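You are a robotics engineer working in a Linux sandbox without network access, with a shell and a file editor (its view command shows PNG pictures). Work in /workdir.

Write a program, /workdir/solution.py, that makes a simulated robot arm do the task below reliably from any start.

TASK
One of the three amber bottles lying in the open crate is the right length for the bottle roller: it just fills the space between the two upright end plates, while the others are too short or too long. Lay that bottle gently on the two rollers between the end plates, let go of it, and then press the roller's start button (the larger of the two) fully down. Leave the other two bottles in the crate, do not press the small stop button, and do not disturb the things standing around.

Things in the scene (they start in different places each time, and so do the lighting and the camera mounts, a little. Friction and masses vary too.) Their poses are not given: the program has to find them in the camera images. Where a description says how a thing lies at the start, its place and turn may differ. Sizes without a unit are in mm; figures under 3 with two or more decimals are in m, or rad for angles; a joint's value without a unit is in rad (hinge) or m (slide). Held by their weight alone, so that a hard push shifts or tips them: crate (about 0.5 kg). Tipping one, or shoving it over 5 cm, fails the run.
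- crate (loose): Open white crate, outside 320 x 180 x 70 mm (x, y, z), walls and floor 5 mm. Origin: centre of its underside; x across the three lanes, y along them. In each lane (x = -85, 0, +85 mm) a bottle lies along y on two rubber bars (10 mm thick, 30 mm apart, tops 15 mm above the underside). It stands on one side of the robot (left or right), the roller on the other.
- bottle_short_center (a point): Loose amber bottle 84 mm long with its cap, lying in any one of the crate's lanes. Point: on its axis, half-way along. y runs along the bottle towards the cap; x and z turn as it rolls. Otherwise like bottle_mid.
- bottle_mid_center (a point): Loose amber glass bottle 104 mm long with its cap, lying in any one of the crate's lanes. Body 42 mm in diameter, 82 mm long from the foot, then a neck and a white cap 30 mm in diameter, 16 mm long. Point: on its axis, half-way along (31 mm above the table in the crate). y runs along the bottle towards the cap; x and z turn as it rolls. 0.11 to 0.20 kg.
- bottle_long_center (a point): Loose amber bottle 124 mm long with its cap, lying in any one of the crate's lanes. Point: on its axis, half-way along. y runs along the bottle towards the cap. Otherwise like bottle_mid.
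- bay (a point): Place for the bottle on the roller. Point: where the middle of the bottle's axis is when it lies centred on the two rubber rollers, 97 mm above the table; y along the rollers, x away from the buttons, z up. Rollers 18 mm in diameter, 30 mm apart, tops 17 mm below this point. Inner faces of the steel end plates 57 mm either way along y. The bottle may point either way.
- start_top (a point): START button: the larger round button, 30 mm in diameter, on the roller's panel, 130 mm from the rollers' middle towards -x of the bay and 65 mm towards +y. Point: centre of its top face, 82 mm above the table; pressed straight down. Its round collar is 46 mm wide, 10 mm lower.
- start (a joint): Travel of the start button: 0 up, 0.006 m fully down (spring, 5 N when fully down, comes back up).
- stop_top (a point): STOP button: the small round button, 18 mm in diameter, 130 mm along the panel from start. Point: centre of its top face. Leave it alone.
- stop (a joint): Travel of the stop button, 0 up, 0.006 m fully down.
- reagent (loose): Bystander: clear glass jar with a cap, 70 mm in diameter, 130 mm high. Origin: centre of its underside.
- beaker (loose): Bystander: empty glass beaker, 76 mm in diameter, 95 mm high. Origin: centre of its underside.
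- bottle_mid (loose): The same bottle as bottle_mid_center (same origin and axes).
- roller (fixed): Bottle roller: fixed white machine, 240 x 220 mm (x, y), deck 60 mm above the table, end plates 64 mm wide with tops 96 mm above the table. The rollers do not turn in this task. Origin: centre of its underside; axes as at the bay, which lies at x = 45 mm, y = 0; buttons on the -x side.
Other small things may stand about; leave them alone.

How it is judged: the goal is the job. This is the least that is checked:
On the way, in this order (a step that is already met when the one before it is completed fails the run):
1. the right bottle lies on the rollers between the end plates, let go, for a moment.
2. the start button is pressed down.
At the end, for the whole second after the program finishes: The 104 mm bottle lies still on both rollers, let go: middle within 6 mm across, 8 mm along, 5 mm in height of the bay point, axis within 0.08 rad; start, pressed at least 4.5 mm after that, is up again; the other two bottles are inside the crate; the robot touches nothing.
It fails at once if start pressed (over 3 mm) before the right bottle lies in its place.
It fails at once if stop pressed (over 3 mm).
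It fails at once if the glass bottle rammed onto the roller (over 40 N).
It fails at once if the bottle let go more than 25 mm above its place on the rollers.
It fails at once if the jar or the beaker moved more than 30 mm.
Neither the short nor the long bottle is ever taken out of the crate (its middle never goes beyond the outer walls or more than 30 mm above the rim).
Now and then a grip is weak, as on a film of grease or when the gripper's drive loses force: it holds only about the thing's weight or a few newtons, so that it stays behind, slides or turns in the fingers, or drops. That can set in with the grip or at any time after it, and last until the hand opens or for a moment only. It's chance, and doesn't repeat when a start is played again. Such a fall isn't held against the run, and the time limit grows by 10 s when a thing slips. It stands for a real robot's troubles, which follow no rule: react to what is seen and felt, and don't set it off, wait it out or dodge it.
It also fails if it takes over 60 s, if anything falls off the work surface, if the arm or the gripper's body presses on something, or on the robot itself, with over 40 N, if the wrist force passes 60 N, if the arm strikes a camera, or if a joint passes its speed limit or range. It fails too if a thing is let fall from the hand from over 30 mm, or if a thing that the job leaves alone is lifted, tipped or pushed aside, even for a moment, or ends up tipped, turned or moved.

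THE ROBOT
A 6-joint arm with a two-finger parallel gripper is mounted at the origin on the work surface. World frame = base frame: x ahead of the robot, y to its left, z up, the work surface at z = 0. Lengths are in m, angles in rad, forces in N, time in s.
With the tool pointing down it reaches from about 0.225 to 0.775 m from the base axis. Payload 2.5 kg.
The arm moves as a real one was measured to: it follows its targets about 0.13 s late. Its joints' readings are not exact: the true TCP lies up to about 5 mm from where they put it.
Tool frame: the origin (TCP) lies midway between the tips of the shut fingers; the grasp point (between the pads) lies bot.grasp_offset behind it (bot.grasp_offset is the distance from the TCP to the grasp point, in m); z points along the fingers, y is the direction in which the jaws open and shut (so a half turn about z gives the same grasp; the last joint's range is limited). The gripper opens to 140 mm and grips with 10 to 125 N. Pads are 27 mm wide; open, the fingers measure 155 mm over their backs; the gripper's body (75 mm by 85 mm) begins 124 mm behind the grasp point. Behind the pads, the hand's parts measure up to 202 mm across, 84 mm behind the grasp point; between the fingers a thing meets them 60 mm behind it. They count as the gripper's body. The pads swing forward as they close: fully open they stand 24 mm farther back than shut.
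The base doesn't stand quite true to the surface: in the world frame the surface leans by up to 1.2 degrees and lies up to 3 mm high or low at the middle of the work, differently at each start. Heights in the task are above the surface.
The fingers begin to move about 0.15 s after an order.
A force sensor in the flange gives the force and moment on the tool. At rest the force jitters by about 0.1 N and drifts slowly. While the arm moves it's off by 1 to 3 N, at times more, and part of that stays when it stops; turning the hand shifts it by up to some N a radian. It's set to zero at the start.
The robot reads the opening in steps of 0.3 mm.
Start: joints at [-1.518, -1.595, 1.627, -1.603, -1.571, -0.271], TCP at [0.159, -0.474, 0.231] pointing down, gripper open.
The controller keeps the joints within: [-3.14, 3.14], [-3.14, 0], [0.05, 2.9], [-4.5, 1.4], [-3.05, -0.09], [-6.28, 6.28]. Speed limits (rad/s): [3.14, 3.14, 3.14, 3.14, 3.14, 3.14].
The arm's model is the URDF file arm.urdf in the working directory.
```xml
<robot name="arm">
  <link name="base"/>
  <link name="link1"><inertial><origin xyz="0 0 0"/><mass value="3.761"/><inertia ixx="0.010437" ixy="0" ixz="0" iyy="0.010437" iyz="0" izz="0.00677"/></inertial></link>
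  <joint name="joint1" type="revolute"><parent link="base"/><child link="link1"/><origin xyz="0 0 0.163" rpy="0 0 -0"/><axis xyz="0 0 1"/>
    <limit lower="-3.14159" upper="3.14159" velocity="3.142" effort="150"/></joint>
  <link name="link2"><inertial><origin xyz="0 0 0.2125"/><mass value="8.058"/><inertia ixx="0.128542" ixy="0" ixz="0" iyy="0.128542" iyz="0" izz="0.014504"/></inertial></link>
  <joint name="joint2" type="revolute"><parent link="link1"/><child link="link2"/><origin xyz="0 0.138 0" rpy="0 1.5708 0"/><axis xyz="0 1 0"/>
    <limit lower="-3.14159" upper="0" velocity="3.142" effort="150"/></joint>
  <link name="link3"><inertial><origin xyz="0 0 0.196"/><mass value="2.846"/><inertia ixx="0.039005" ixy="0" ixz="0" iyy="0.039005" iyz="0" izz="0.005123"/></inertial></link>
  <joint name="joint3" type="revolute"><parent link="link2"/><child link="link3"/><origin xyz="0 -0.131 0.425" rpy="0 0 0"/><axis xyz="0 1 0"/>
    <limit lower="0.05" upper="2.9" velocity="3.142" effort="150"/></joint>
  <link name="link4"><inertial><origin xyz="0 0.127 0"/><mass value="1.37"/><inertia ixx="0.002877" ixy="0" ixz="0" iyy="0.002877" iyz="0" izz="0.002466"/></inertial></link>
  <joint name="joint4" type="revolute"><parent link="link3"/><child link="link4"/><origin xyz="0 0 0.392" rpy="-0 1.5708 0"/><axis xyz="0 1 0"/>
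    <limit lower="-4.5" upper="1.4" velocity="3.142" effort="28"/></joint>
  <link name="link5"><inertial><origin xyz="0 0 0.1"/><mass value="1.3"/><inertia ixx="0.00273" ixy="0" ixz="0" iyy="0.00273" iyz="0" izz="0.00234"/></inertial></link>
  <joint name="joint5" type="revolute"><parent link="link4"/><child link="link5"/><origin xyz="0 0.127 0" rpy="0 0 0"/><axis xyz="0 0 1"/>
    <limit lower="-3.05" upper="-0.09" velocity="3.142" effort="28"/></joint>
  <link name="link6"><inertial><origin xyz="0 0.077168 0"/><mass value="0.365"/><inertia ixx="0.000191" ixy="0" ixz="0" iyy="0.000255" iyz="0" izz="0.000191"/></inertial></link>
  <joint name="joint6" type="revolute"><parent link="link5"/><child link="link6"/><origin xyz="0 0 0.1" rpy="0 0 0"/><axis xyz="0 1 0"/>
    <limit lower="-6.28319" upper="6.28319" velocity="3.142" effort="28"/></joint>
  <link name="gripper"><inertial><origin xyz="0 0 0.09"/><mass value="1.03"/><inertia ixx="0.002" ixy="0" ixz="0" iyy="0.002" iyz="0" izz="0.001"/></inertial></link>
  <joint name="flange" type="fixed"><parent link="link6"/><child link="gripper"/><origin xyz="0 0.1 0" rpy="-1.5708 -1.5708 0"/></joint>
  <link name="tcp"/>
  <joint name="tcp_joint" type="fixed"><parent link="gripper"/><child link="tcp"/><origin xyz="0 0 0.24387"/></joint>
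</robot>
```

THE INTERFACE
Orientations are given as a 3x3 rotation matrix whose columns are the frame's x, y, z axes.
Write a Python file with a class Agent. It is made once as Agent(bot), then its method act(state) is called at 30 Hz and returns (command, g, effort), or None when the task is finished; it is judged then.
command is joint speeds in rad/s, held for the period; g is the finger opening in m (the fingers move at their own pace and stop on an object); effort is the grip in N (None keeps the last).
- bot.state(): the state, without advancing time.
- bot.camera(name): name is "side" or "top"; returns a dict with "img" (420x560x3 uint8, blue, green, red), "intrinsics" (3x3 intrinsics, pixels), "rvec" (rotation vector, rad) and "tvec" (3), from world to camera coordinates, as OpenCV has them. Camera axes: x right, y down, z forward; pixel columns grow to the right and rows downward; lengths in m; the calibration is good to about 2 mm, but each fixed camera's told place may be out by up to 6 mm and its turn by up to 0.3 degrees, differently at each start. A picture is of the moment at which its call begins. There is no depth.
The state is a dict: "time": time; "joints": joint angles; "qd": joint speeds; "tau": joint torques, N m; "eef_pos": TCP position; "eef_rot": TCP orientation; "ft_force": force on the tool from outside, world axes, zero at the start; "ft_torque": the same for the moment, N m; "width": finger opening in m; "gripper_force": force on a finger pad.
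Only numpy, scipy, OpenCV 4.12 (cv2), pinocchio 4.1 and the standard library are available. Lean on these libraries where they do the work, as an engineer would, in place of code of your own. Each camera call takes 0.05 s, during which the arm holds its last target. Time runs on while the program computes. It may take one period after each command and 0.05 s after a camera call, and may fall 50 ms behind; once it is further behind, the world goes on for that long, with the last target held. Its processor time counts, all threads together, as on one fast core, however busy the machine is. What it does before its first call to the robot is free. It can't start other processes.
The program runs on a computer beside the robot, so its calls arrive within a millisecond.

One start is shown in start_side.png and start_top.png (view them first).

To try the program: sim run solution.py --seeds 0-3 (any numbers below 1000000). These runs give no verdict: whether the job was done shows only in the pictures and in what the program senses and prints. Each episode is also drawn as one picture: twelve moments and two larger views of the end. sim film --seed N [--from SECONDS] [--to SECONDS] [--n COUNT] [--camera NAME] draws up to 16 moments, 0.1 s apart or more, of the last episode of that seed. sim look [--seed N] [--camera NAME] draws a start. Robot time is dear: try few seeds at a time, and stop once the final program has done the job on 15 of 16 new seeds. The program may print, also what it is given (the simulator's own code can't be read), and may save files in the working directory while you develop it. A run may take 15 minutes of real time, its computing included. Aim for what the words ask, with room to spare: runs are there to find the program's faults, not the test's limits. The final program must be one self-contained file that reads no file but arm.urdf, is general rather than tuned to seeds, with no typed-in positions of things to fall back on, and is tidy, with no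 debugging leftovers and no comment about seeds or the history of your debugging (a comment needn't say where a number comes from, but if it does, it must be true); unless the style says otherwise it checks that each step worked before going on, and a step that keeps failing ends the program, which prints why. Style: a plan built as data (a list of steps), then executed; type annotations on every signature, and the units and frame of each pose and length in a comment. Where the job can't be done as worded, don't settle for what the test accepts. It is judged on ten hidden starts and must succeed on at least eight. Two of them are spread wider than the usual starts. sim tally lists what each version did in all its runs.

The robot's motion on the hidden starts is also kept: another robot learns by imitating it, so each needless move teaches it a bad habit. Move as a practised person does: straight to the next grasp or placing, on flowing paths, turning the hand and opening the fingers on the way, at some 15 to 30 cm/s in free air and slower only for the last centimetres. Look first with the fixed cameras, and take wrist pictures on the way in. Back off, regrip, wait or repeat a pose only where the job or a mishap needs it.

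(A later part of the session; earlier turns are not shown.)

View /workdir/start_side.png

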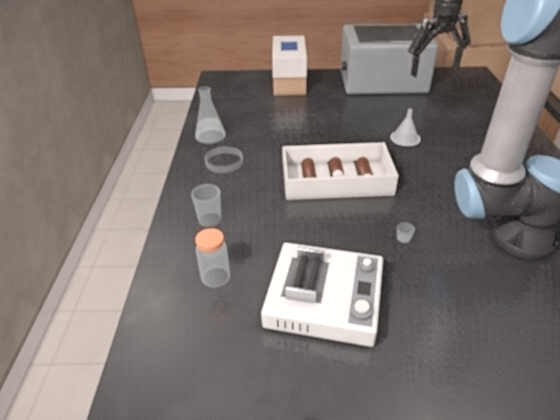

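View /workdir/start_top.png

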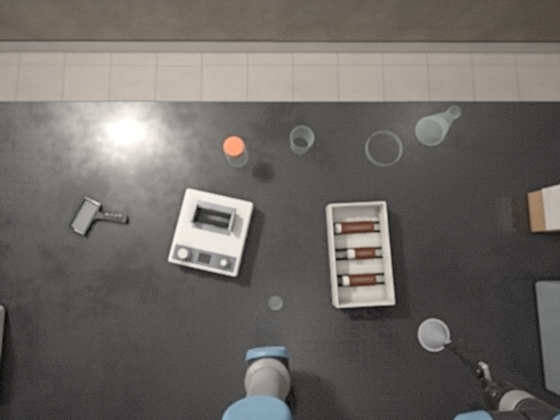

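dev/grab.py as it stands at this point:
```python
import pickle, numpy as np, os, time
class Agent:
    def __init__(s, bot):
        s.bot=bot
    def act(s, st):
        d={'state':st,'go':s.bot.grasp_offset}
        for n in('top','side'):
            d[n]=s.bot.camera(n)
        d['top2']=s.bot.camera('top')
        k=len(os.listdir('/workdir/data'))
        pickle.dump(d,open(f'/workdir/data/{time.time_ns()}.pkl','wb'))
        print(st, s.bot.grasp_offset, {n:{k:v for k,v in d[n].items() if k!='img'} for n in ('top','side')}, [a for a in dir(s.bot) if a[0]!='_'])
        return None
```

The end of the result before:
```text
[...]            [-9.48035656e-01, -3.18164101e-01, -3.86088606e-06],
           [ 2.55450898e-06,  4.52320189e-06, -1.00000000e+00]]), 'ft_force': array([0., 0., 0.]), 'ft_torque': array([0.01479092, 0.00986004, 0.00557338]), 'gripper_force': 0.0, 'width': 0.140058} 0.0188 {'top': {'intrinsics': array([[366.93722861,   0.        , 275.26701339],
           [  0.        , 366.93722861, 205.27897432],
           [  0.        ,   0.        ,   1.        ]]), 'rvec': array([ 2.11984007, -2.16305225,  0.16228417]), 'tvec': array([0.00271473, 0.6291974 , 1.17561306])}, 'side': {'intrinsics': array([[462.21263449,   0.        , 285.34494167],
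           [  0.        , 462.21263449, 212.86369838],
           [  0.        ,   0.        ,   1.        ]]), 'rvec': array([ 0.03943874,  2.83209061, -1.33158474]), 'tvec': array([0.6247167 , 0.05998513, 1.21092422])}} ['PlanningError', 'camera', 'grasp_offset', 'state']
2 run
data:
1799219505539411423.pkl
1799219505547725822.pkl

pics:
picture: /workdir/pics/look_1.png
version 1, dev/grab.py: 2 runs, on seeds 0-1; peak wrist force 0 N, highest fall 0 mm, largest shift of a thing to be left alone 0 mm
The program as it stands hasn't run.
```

```bash
cd /workdir; sed -i 's/^        print(st.*$//' dev/grab.py; sim run dev/grab.py --seeds 2-23 | grep -c ran; cat > dev/common.py <<'E'
import pickle,glob,cv2,numpy as np
D=[pickle.load(open(f,'rb')) for f in sorted(glob.glob('/workdir/data/*.pkl'))]
E
cd dev; python3 -c "
from common import *
for c in ('top','side'):
  for k in range(2):
    ims=[d[c]['img'] for d in D[12*k:12*k+12]]
    cv2.imwrite(f'../pics/m_{c}{k}.png',np.vstack([np.hstack(ims[3*i:3*i+3]) for i in range(4)]))
for d in D[:5]:
  for c in ('top','side'):
    R=cv2.Rodrigues(d[c]['rvec'])[0]; print(c,-R.T@d[c]['tvec'])
"
```

View /workdir/pics/m_top0.png

View /workdir/pics/m_side0.png

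```text
22
top [ 0.4403747  -0.03530227  1.23610264]
side [0.63649603 0.85226047 0.81811475]
top [ 0.44325184 -0.0095917   1.25753673]
side [0.64935546 0.87654137 0.81866926]
top [ 0.42193268 -0.01805333  1.25478565]
side [0.59972617 0.88051918 0.80905486]
top [ 0.43285549 -0.02052665  1.24491549]
side [0.61912031 0.85802359 0.83986316]
top [ 0.42944018 -0.01148825  1.25879422]
side [0.62908023 0.8678121  0.85369296]
```

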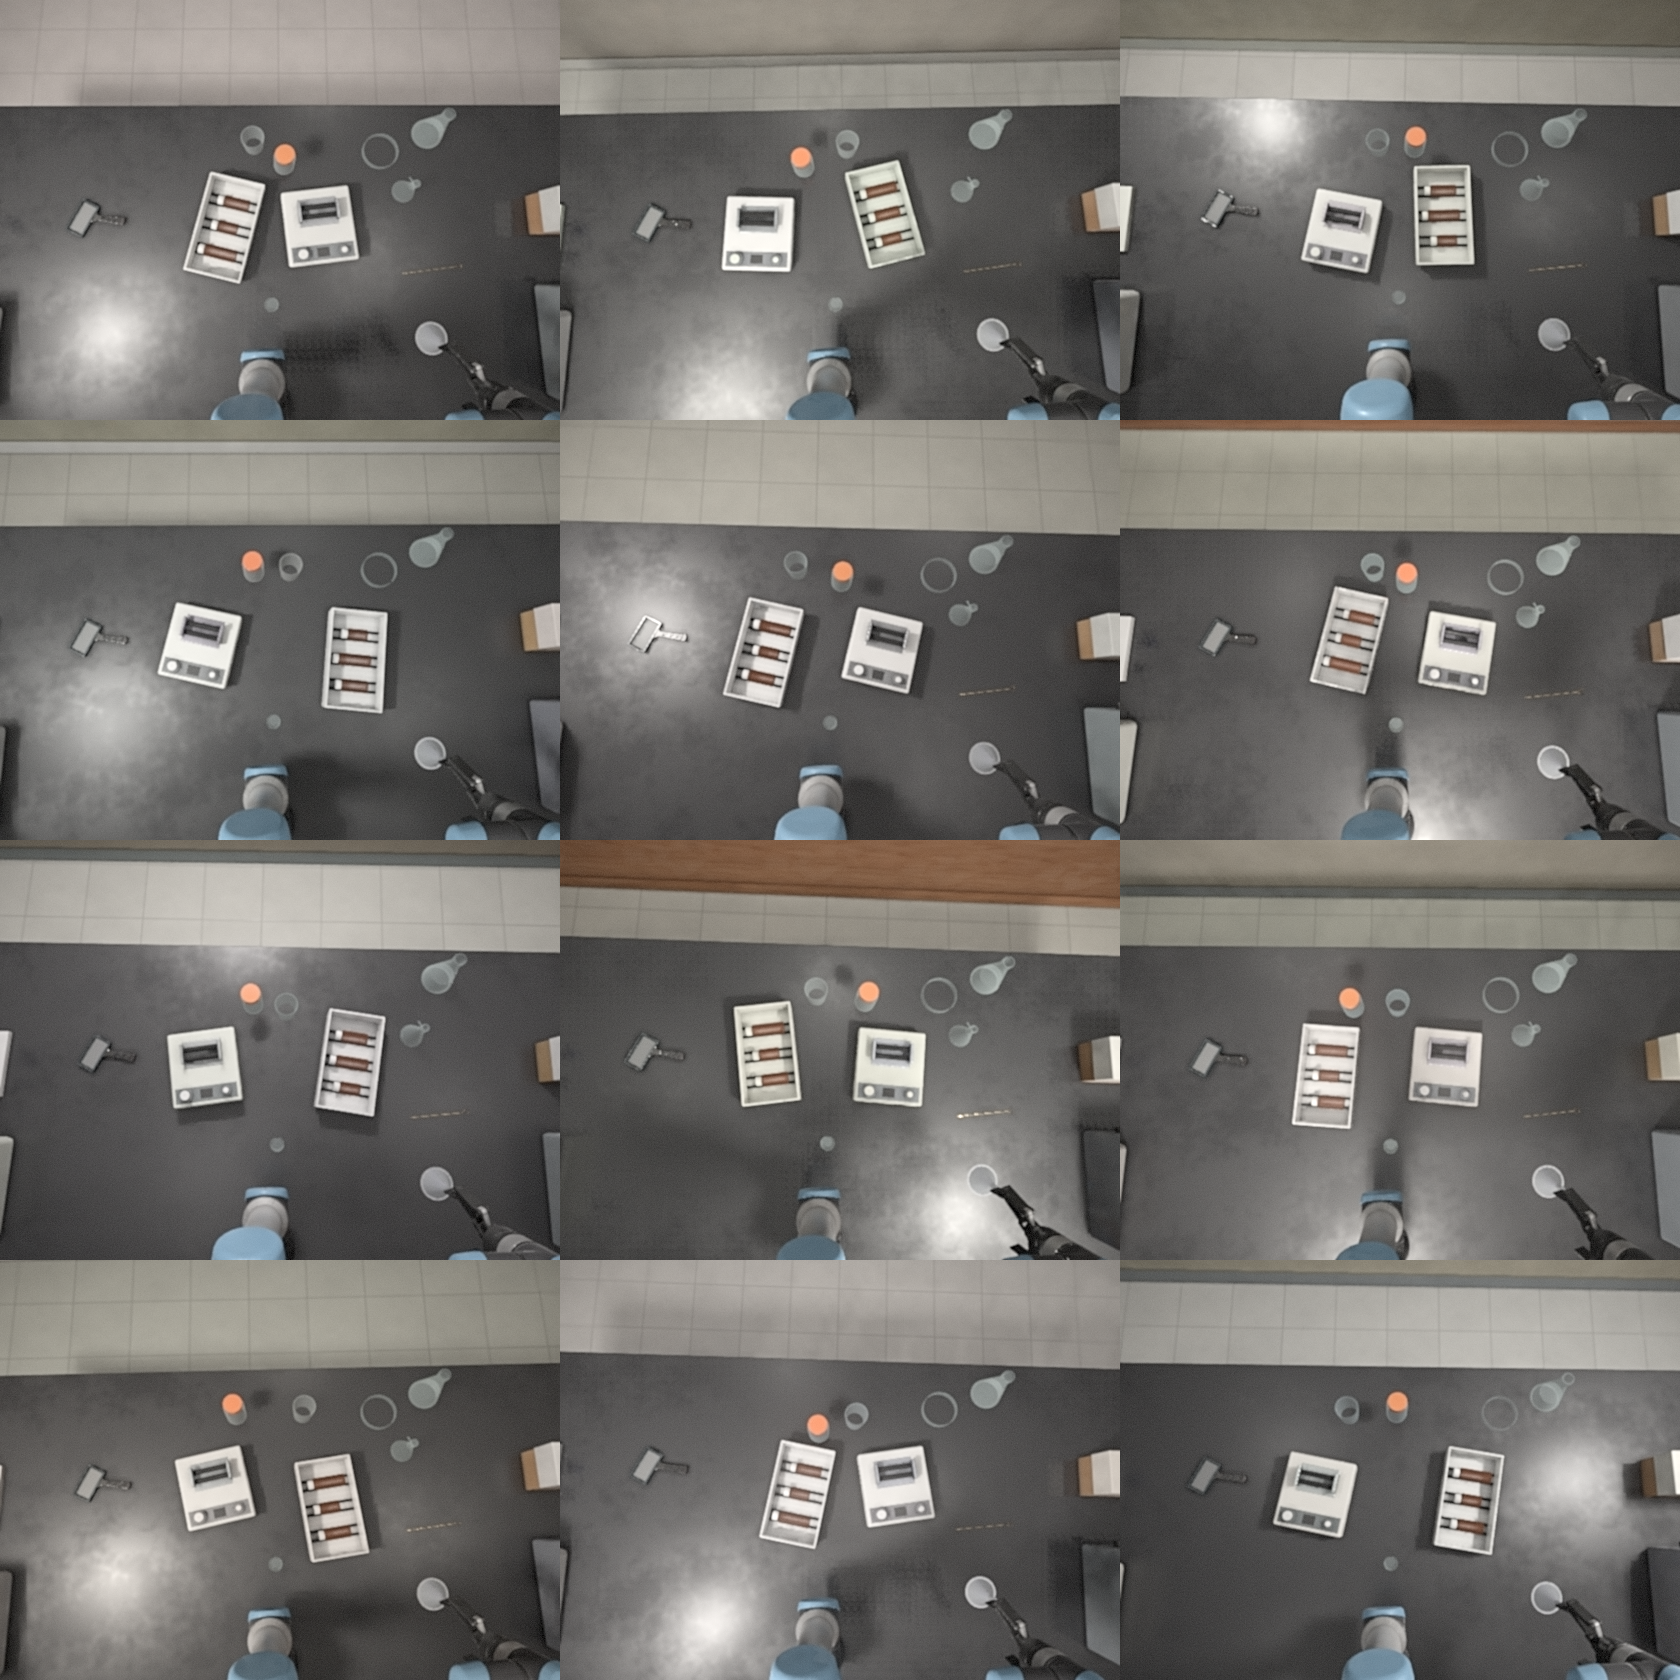

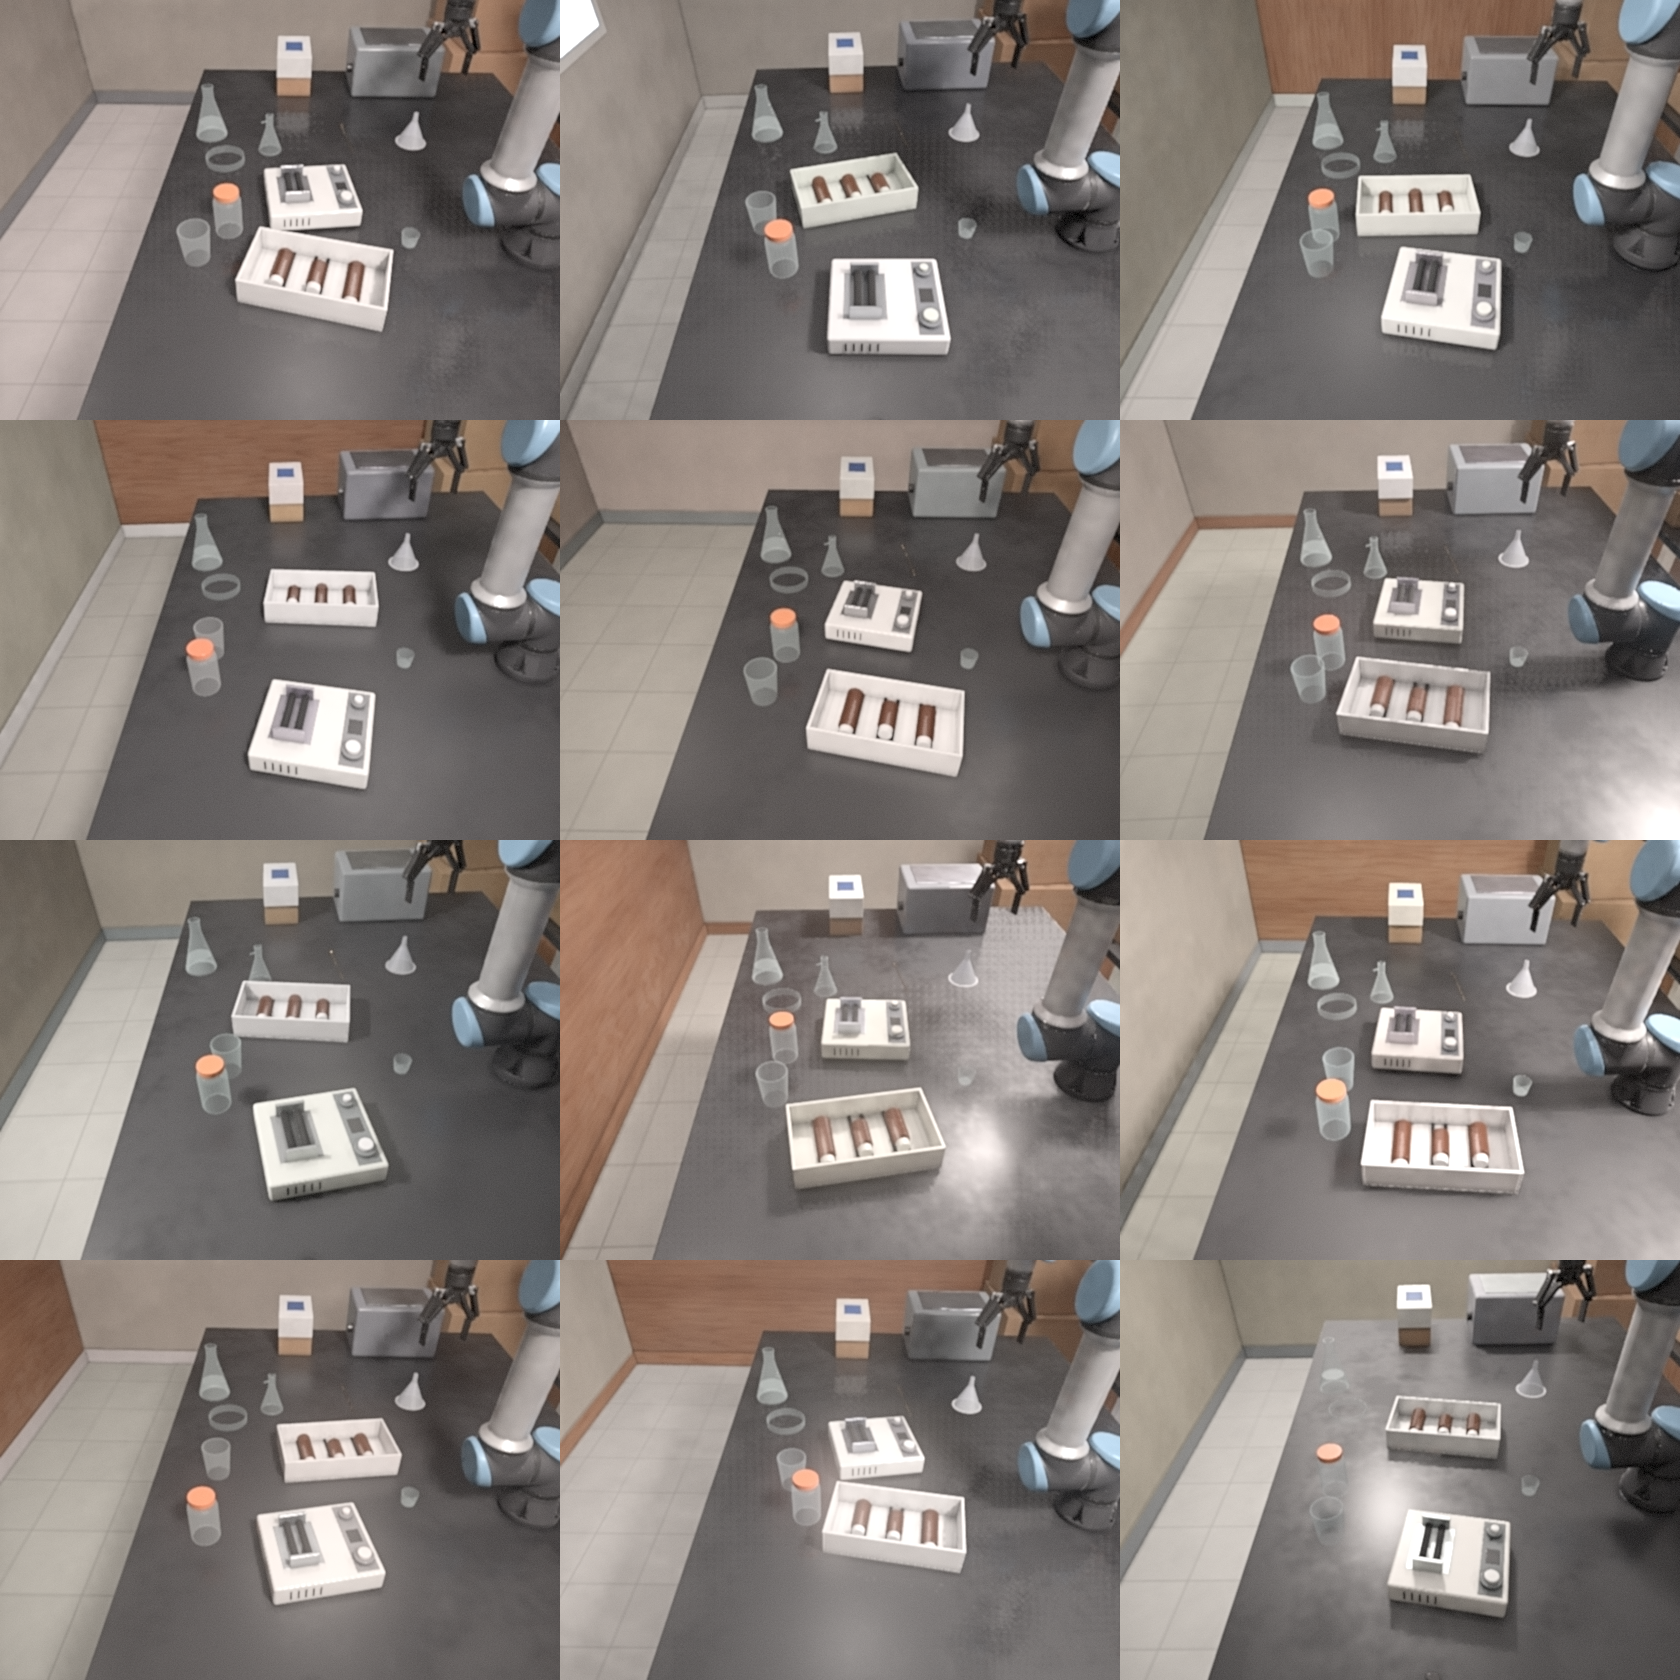

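```bash
cd /workdir/dev; python3 -c "
from common import *
def z(i,c,x0,y0,x1,y1,k): return cv2.resize(D[i][c]['img'][y0:y1,x0:x1],None,fx=k,fy=k,interpolation=cv2.INTER_CUBIC)
cv2.imwrite('../pics/z1.png',np.vstack([z(0,'top',170,160,380,290,7),z(1,'top',155,150,365,280,7)]))
cv2.imwrite('../pics/z2.png',np.vstack([z(1,'side',215,145,405,365,6)]))
cv2.imwrite('../pics/z3.png',np.vstack([z(0,'side',215,145,405,345,6)]))
print(np.std(D[0]['top']['img'].astype(float)-D[0]['top2']['img']))
"
```

View /workdir/pics/z1.png

View /workdir/pics/z2.png

View /workdir/pics/z3.png

View /workdir/pics/m_top1.png

```text
3.386598062120165
```

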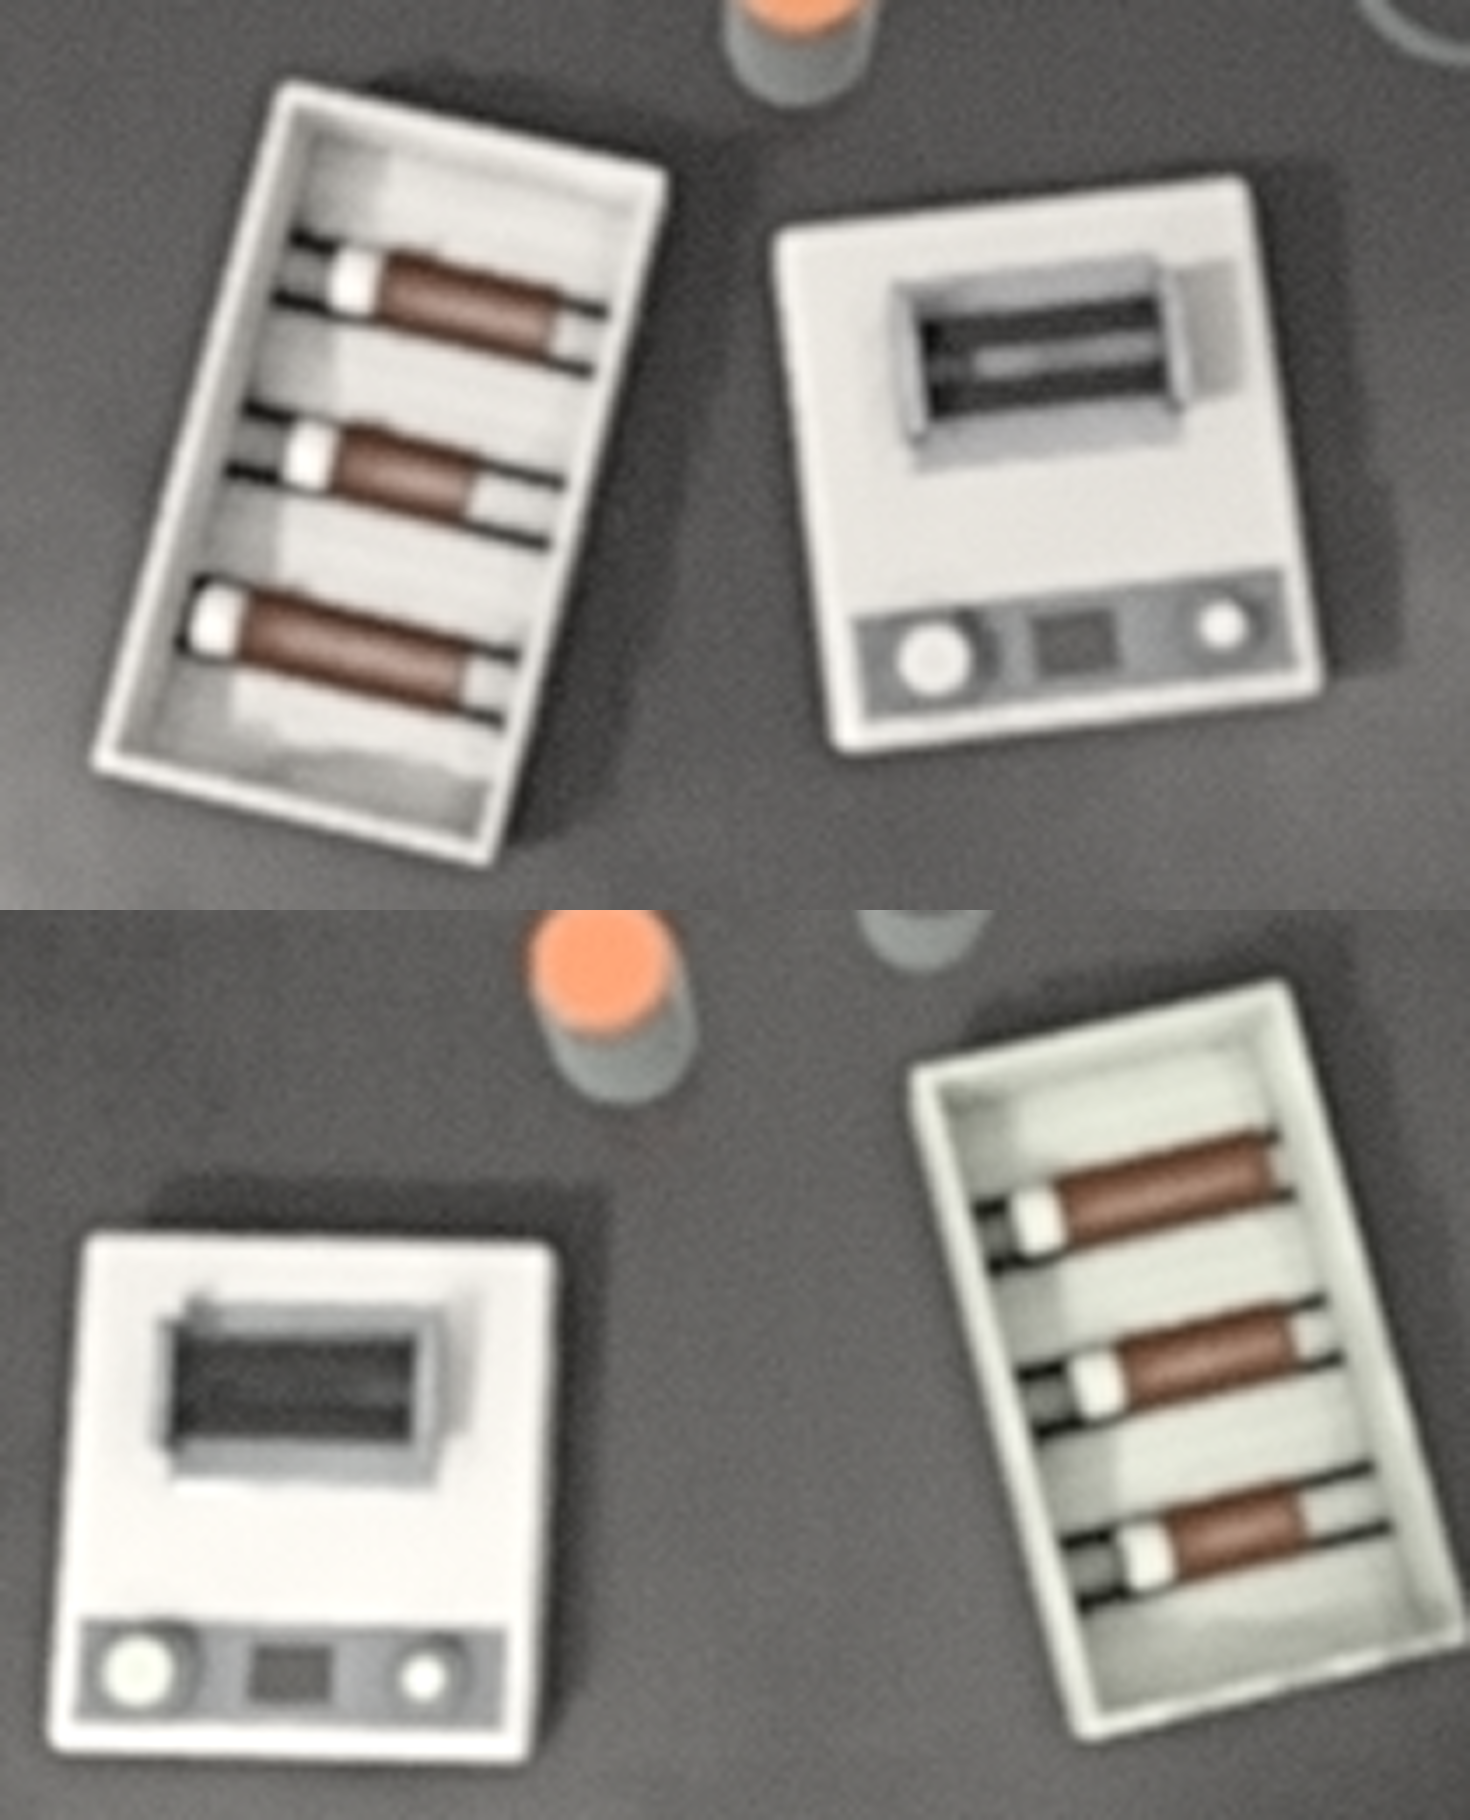

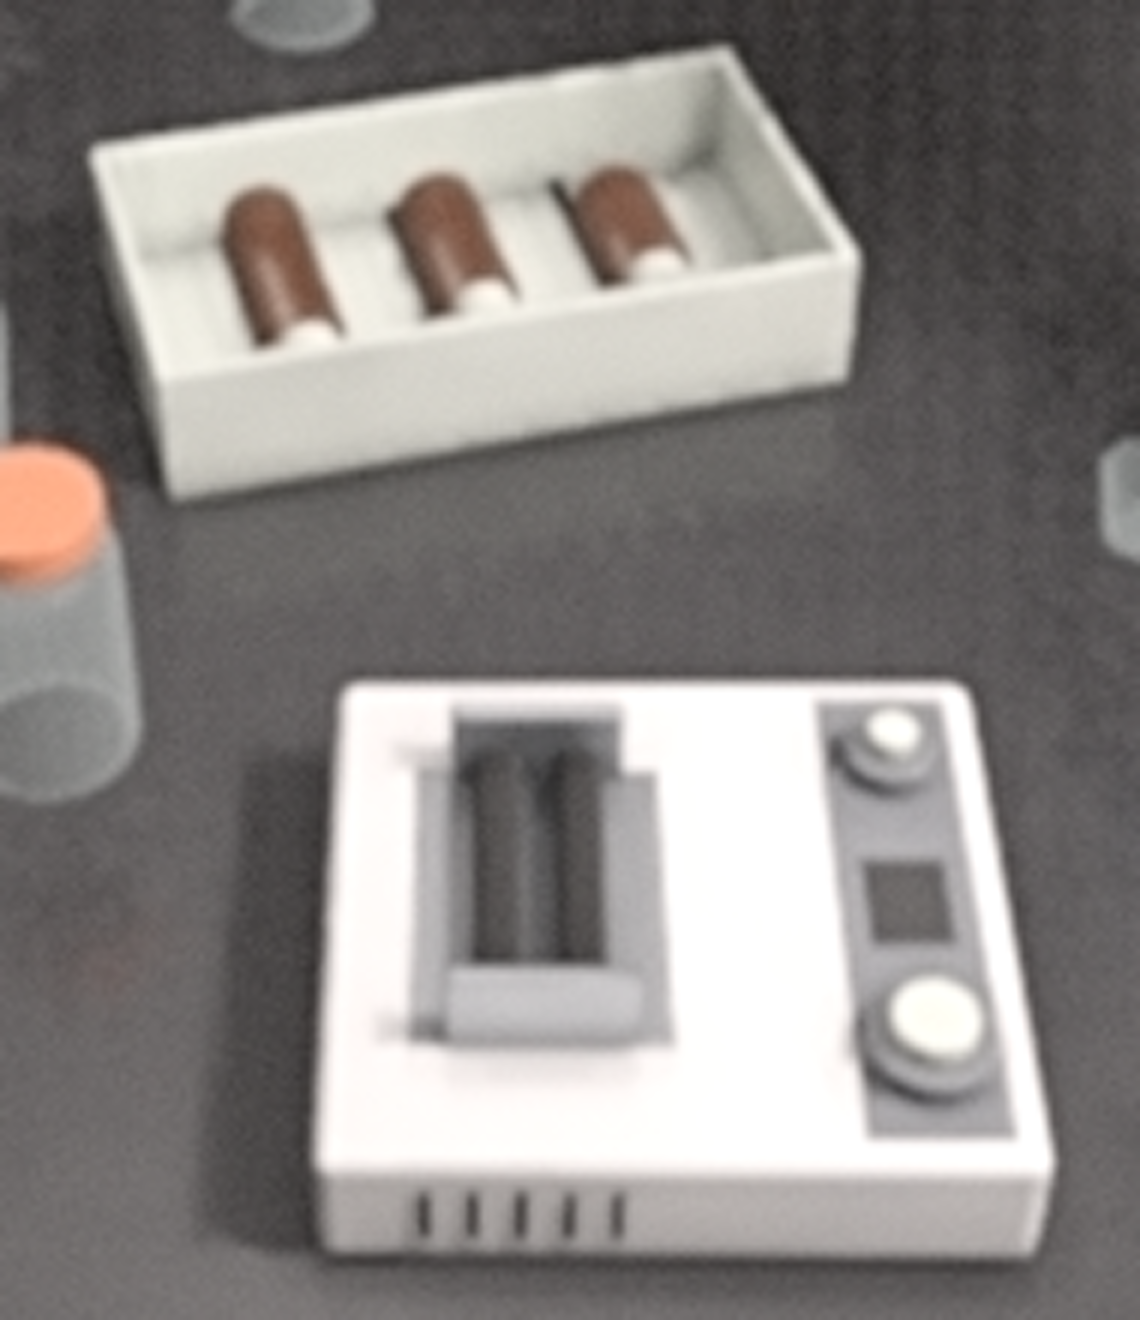

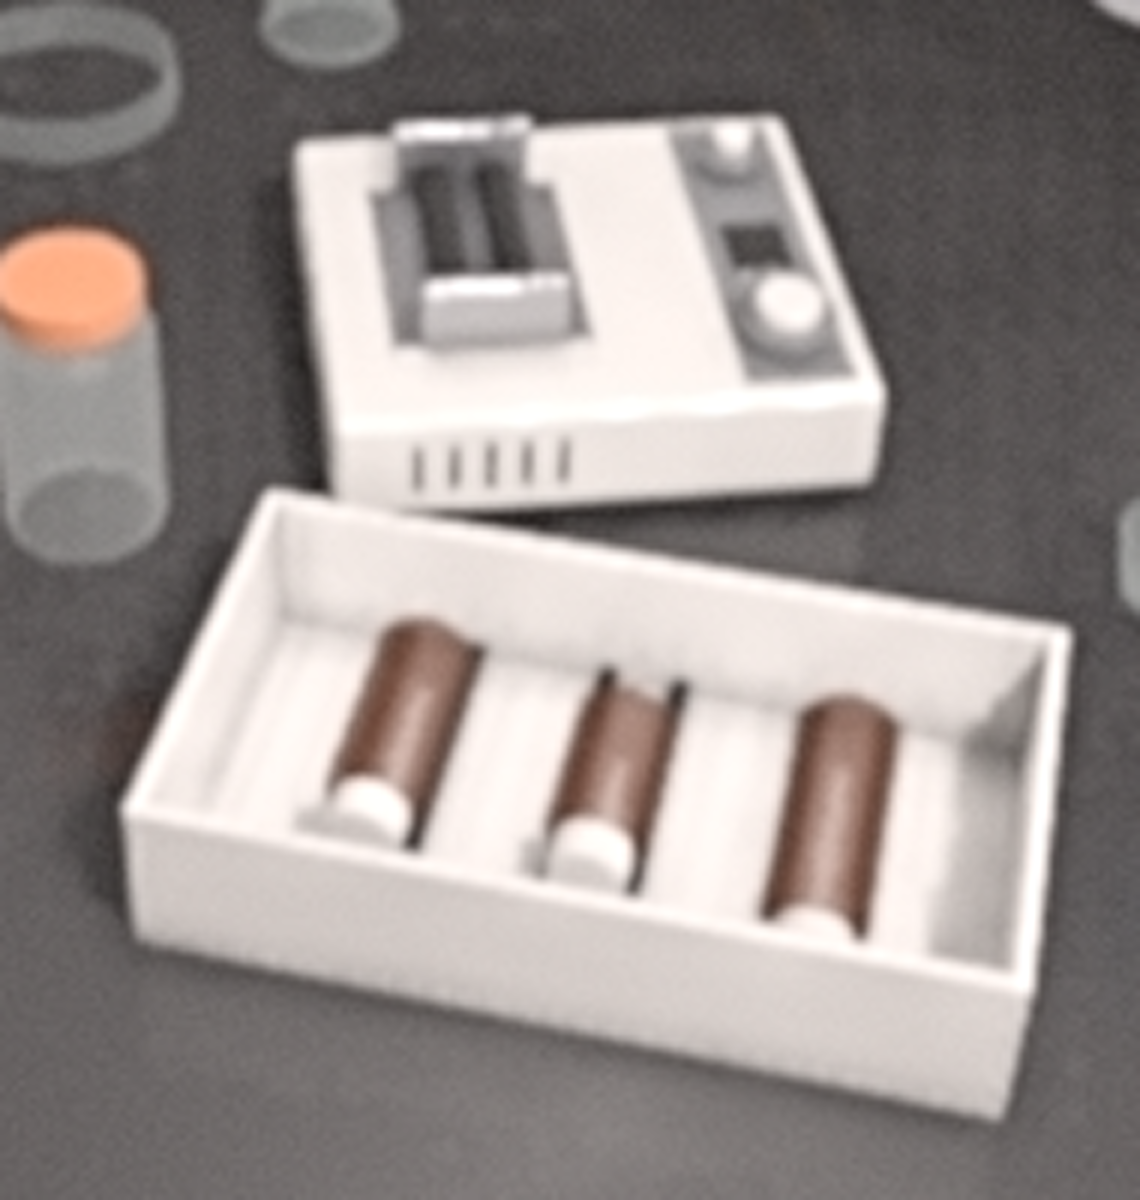

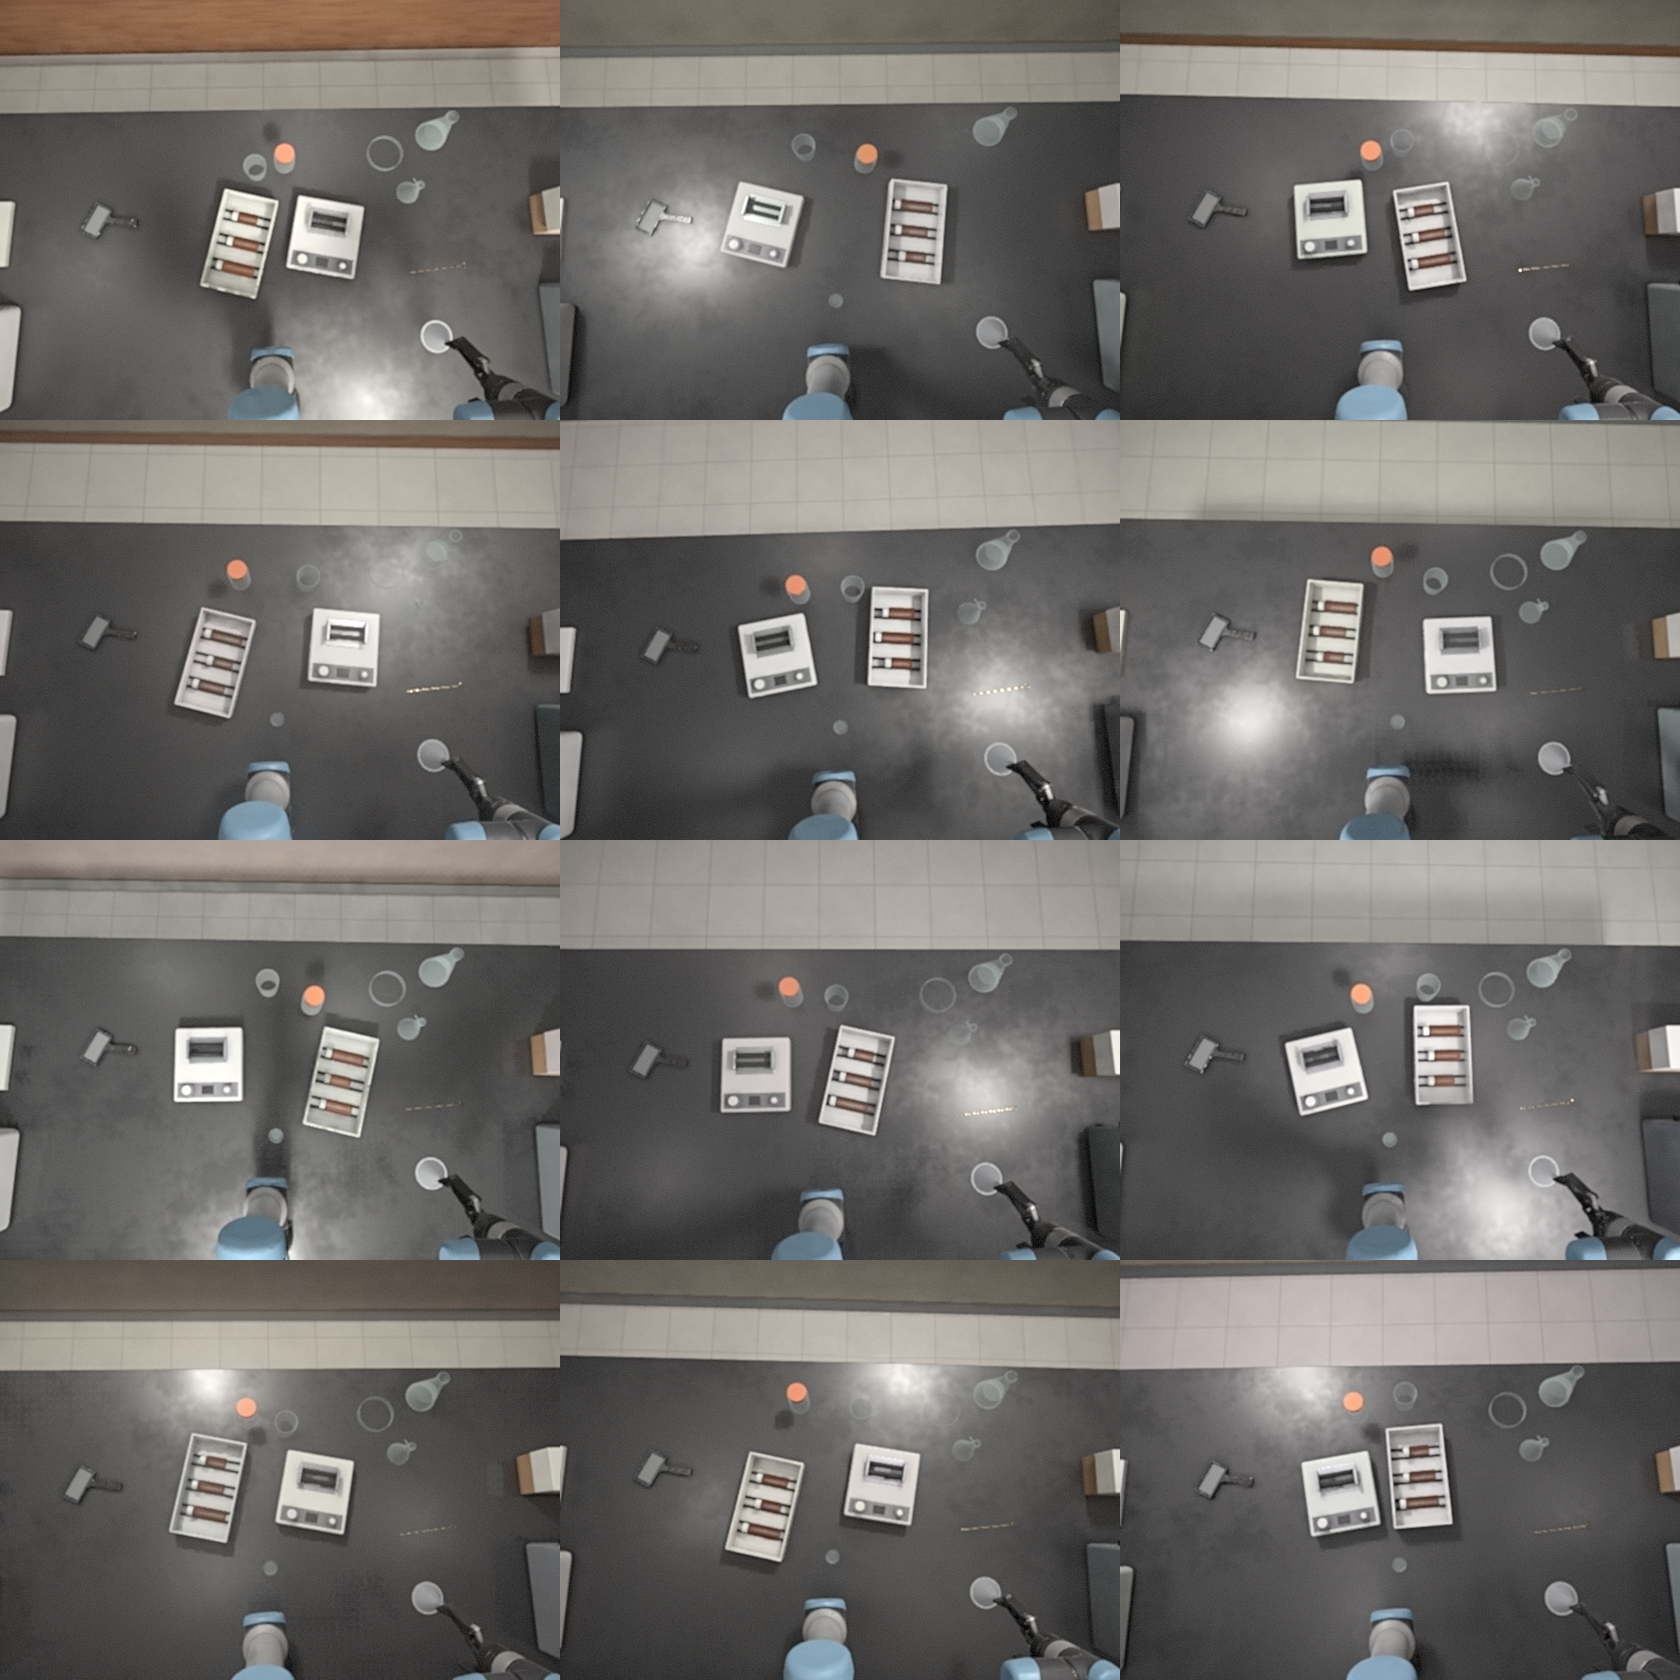

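```bash
cd /workdir/dev; cat > coarse.py <<'E'
from common import *
import time
cv2.setNumThreads(1)
def proj(c,P):
    R=cv2.Rodrigues(c['rvec'])[0]; q=(P@R.T+c['tvec'])@c['intrinsics'].T
    return q[...,:2]/q[...,2:]
def ortho(c,x,y,yaw,z,hx,hy,res):
    u,v=np.meshgrid(np.arange(-hx,hx+1e-9,res),np.arange(-hy,hy+1e-9,res))
    P=np.stack([x+u*np.cos(yaw)-v*np.sin(yaw),y+u*np.sin(yaw)+v*np.cos(yaw),0*u+z],-1)
    m=proj(c,P).astype(np.float32)
    return cv2.remap(c['img'],m[...,0],m[...,1],cv2.INTER_CUBIC)
ROL=[(0,0,.12,.11,1),(.045,0,.045,.06,.6),(.045,0,.025,.057,.1),(-.085,0,.024,.1,.4),(-.085,.065,.013,.013,1),(-.085,-.065,.008,.008,1)]
CR=[(0,0,.16,.09,1),(0,0,.155,.085,.8)]+[(x,0,.021,.06,.25) for x in(-.085,0,.085)]
def tmpl(rects,yaw,res,h):
    u,v=np.meshgrid(np.arange(-h,h+1e-9,res),np.arange(-h,h+1e-9,res))
    a=u*np.cos(yaw)+v*np.sin(yaw); b=-u*np.sin(yaw)+v*np.cos(yaw)
    t=np.full(u.shape,.2,np.float32)
    for x,y,hx,hy,val in rects:
        w=np.clip(.5+np.minimum(hx-abs(a-x),hy-abs(b-y))/res,0,1); t+=(w*(val-t)).astype(np.float32)
    return t
def bp(t): return cv2.GaussianBlur(t,(0,0),.8)-cv2.GaussianBlur(t,(0,0),4)
def find(c,rects,yaws,res=.005,h=.2):
    o=bp(cv2.cvtColor(ortho(c,.5,0,0,.06,.5,.75,res),cv2.COLOR_BGR2GRAY).astype(np.float32))
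    best=(-1,)
    for yaw in yaws:
        r=cv2.matchTemplate(o,bp(tmpl(rects,yaw,res,h)),cv2.TM_CCOEFF_NORMED)
        _,s,_,l=cv2.minMaxLoc(r)
        best=max(best,(s,l[0]*res+h,l[1]*res+h-.75,yaw))
    return best
if __name__=='__main__':
  A=[];B=[]
  for d in D:
    t=time.time()
    r=find(d['top'],ROL,np.radians(np.arange(-180,180,5))); c=find(d['top'],CR,np.radians(np.arange(-90,90,5)))
    print(np.round(r,3),np.round(c,3),round(time.time()-t,2))
    o=ortho(d['top'],*r[1:],.06,.14,.14,.0005).astype(np.float32)
    if A:
        W=np.eye(2,3,dtype=np.float32); cv2.findTransformECC(A[0][...,1].copy(),o[...,1].copy(),W,cv2.MOTION_EUCLIDEAN)
        o=cv2.warpAffine(o,W,o.shape[:2],flags=cv2.WARP_INVERSE_MAP|cv2.INTER_LINEAR)
    A.append(o)
  cv2.imwrite('../pics/avg.png',cv2.resize(np.mean(A,0),None,fx=2,fy=2))
E
python3 coarse.py
```

View /workdir/pics/avg.png

```text
[ 0.851  0.565 -0.165  0.087] [ 0.589  0.565  0.14  -0.262] 0.17
[ 0.846  0.54   0.245 -0.087] [ 0.589  0.595 -0.165  0.175] 0.11
[ 0.881  0.525  0.175 -0.175] [ 0.579  0.58  -0.155  0.   ] 0.11
[ 0.859  0.56   0.225 -0.262] [ 0.631  0.505 -0.275 -0.087] 0.11
[ 0.891  0.555 -0.18  -0.262] [ 0.597  0.545  0.21  -0.175] 0.11
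[ 0.912  0.545 -0.21  -0.175] [ 0.636  0.585  0.145 -0.262] 0.11
[0.914 0.55  0.23  0.175] [ 0.539  0.575 -0.245 -0.175] 0.11
[ 0.864  0.565 -0.215 -0.087] [0.601 0.595 0.19  0.175] 0.11
[ 0.9    0.57  -0.195 -0.087] [ 0.675  0.535  0.195 -0.087] 0.11
[0.854 0.57  0.185 0.175] [ 0.58   0.495 -0.19   0.087] 0.11
[ 0.892  0.545 -0.23   0.175] [ 0.621  0.51   0.095 -0.175] 0.11
[ 0.861  0.535  0.24  -0.175] [ 0.612  0.515 -0.26  -0.175] 0.11
[ 0.864  0.52  -0.165 -0.175] [ 0.601  0.5    0.115 -0.262] 0.11
[ 0.717  0.57   0.235 -0.262] [ 0.614  0.54  -0.27  -0.087] 0.12
[0.869 0.56  0.195 0.087] [ 0.599  0.51  -0.13   0.175] 0.11
[ 0.79   0.55  -0.225 -0.087] [ 0.608  0.495  0.195 -0.262] 0.12
[0.924 0.545 0.19  0.175] [ 0.611  0.59  -0.215 -0.087] 0.11
[ 0.887  0.525 -0.2    0.087] [ 0.591  0.59   0.22  -0.087] 0.11
[0.88 0.54 0.22 0.  ] [ 0.64   0.495 -0.215 -0.262] 0.11
[0.873 0.545 0.24  0.   ] [ 0.63   0.525 -0.095 -0.175] 0.11
[0.889 0.53  0.195 0.262] [ 0.628  0.585 -0.19   0.   ] 0.11
[ 0.908  0.56  -0.155 -0.175] [ 0.556  0.575  0.19  -0.175] 0.12
[ 0.839  0.55  -0.175 -0.175] [ 0.681  0.475  0.21  -0.175] 0.11
[0.778 0.54  0.175 0.175] [ 0.515  0.59  -0.075  0.087] 0.11
[ WARN:0@4.636] global loadsave.cpp:1063 imwrite_ Unsupported depth image for selected encoder is fallbacked to CV_8U.
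```

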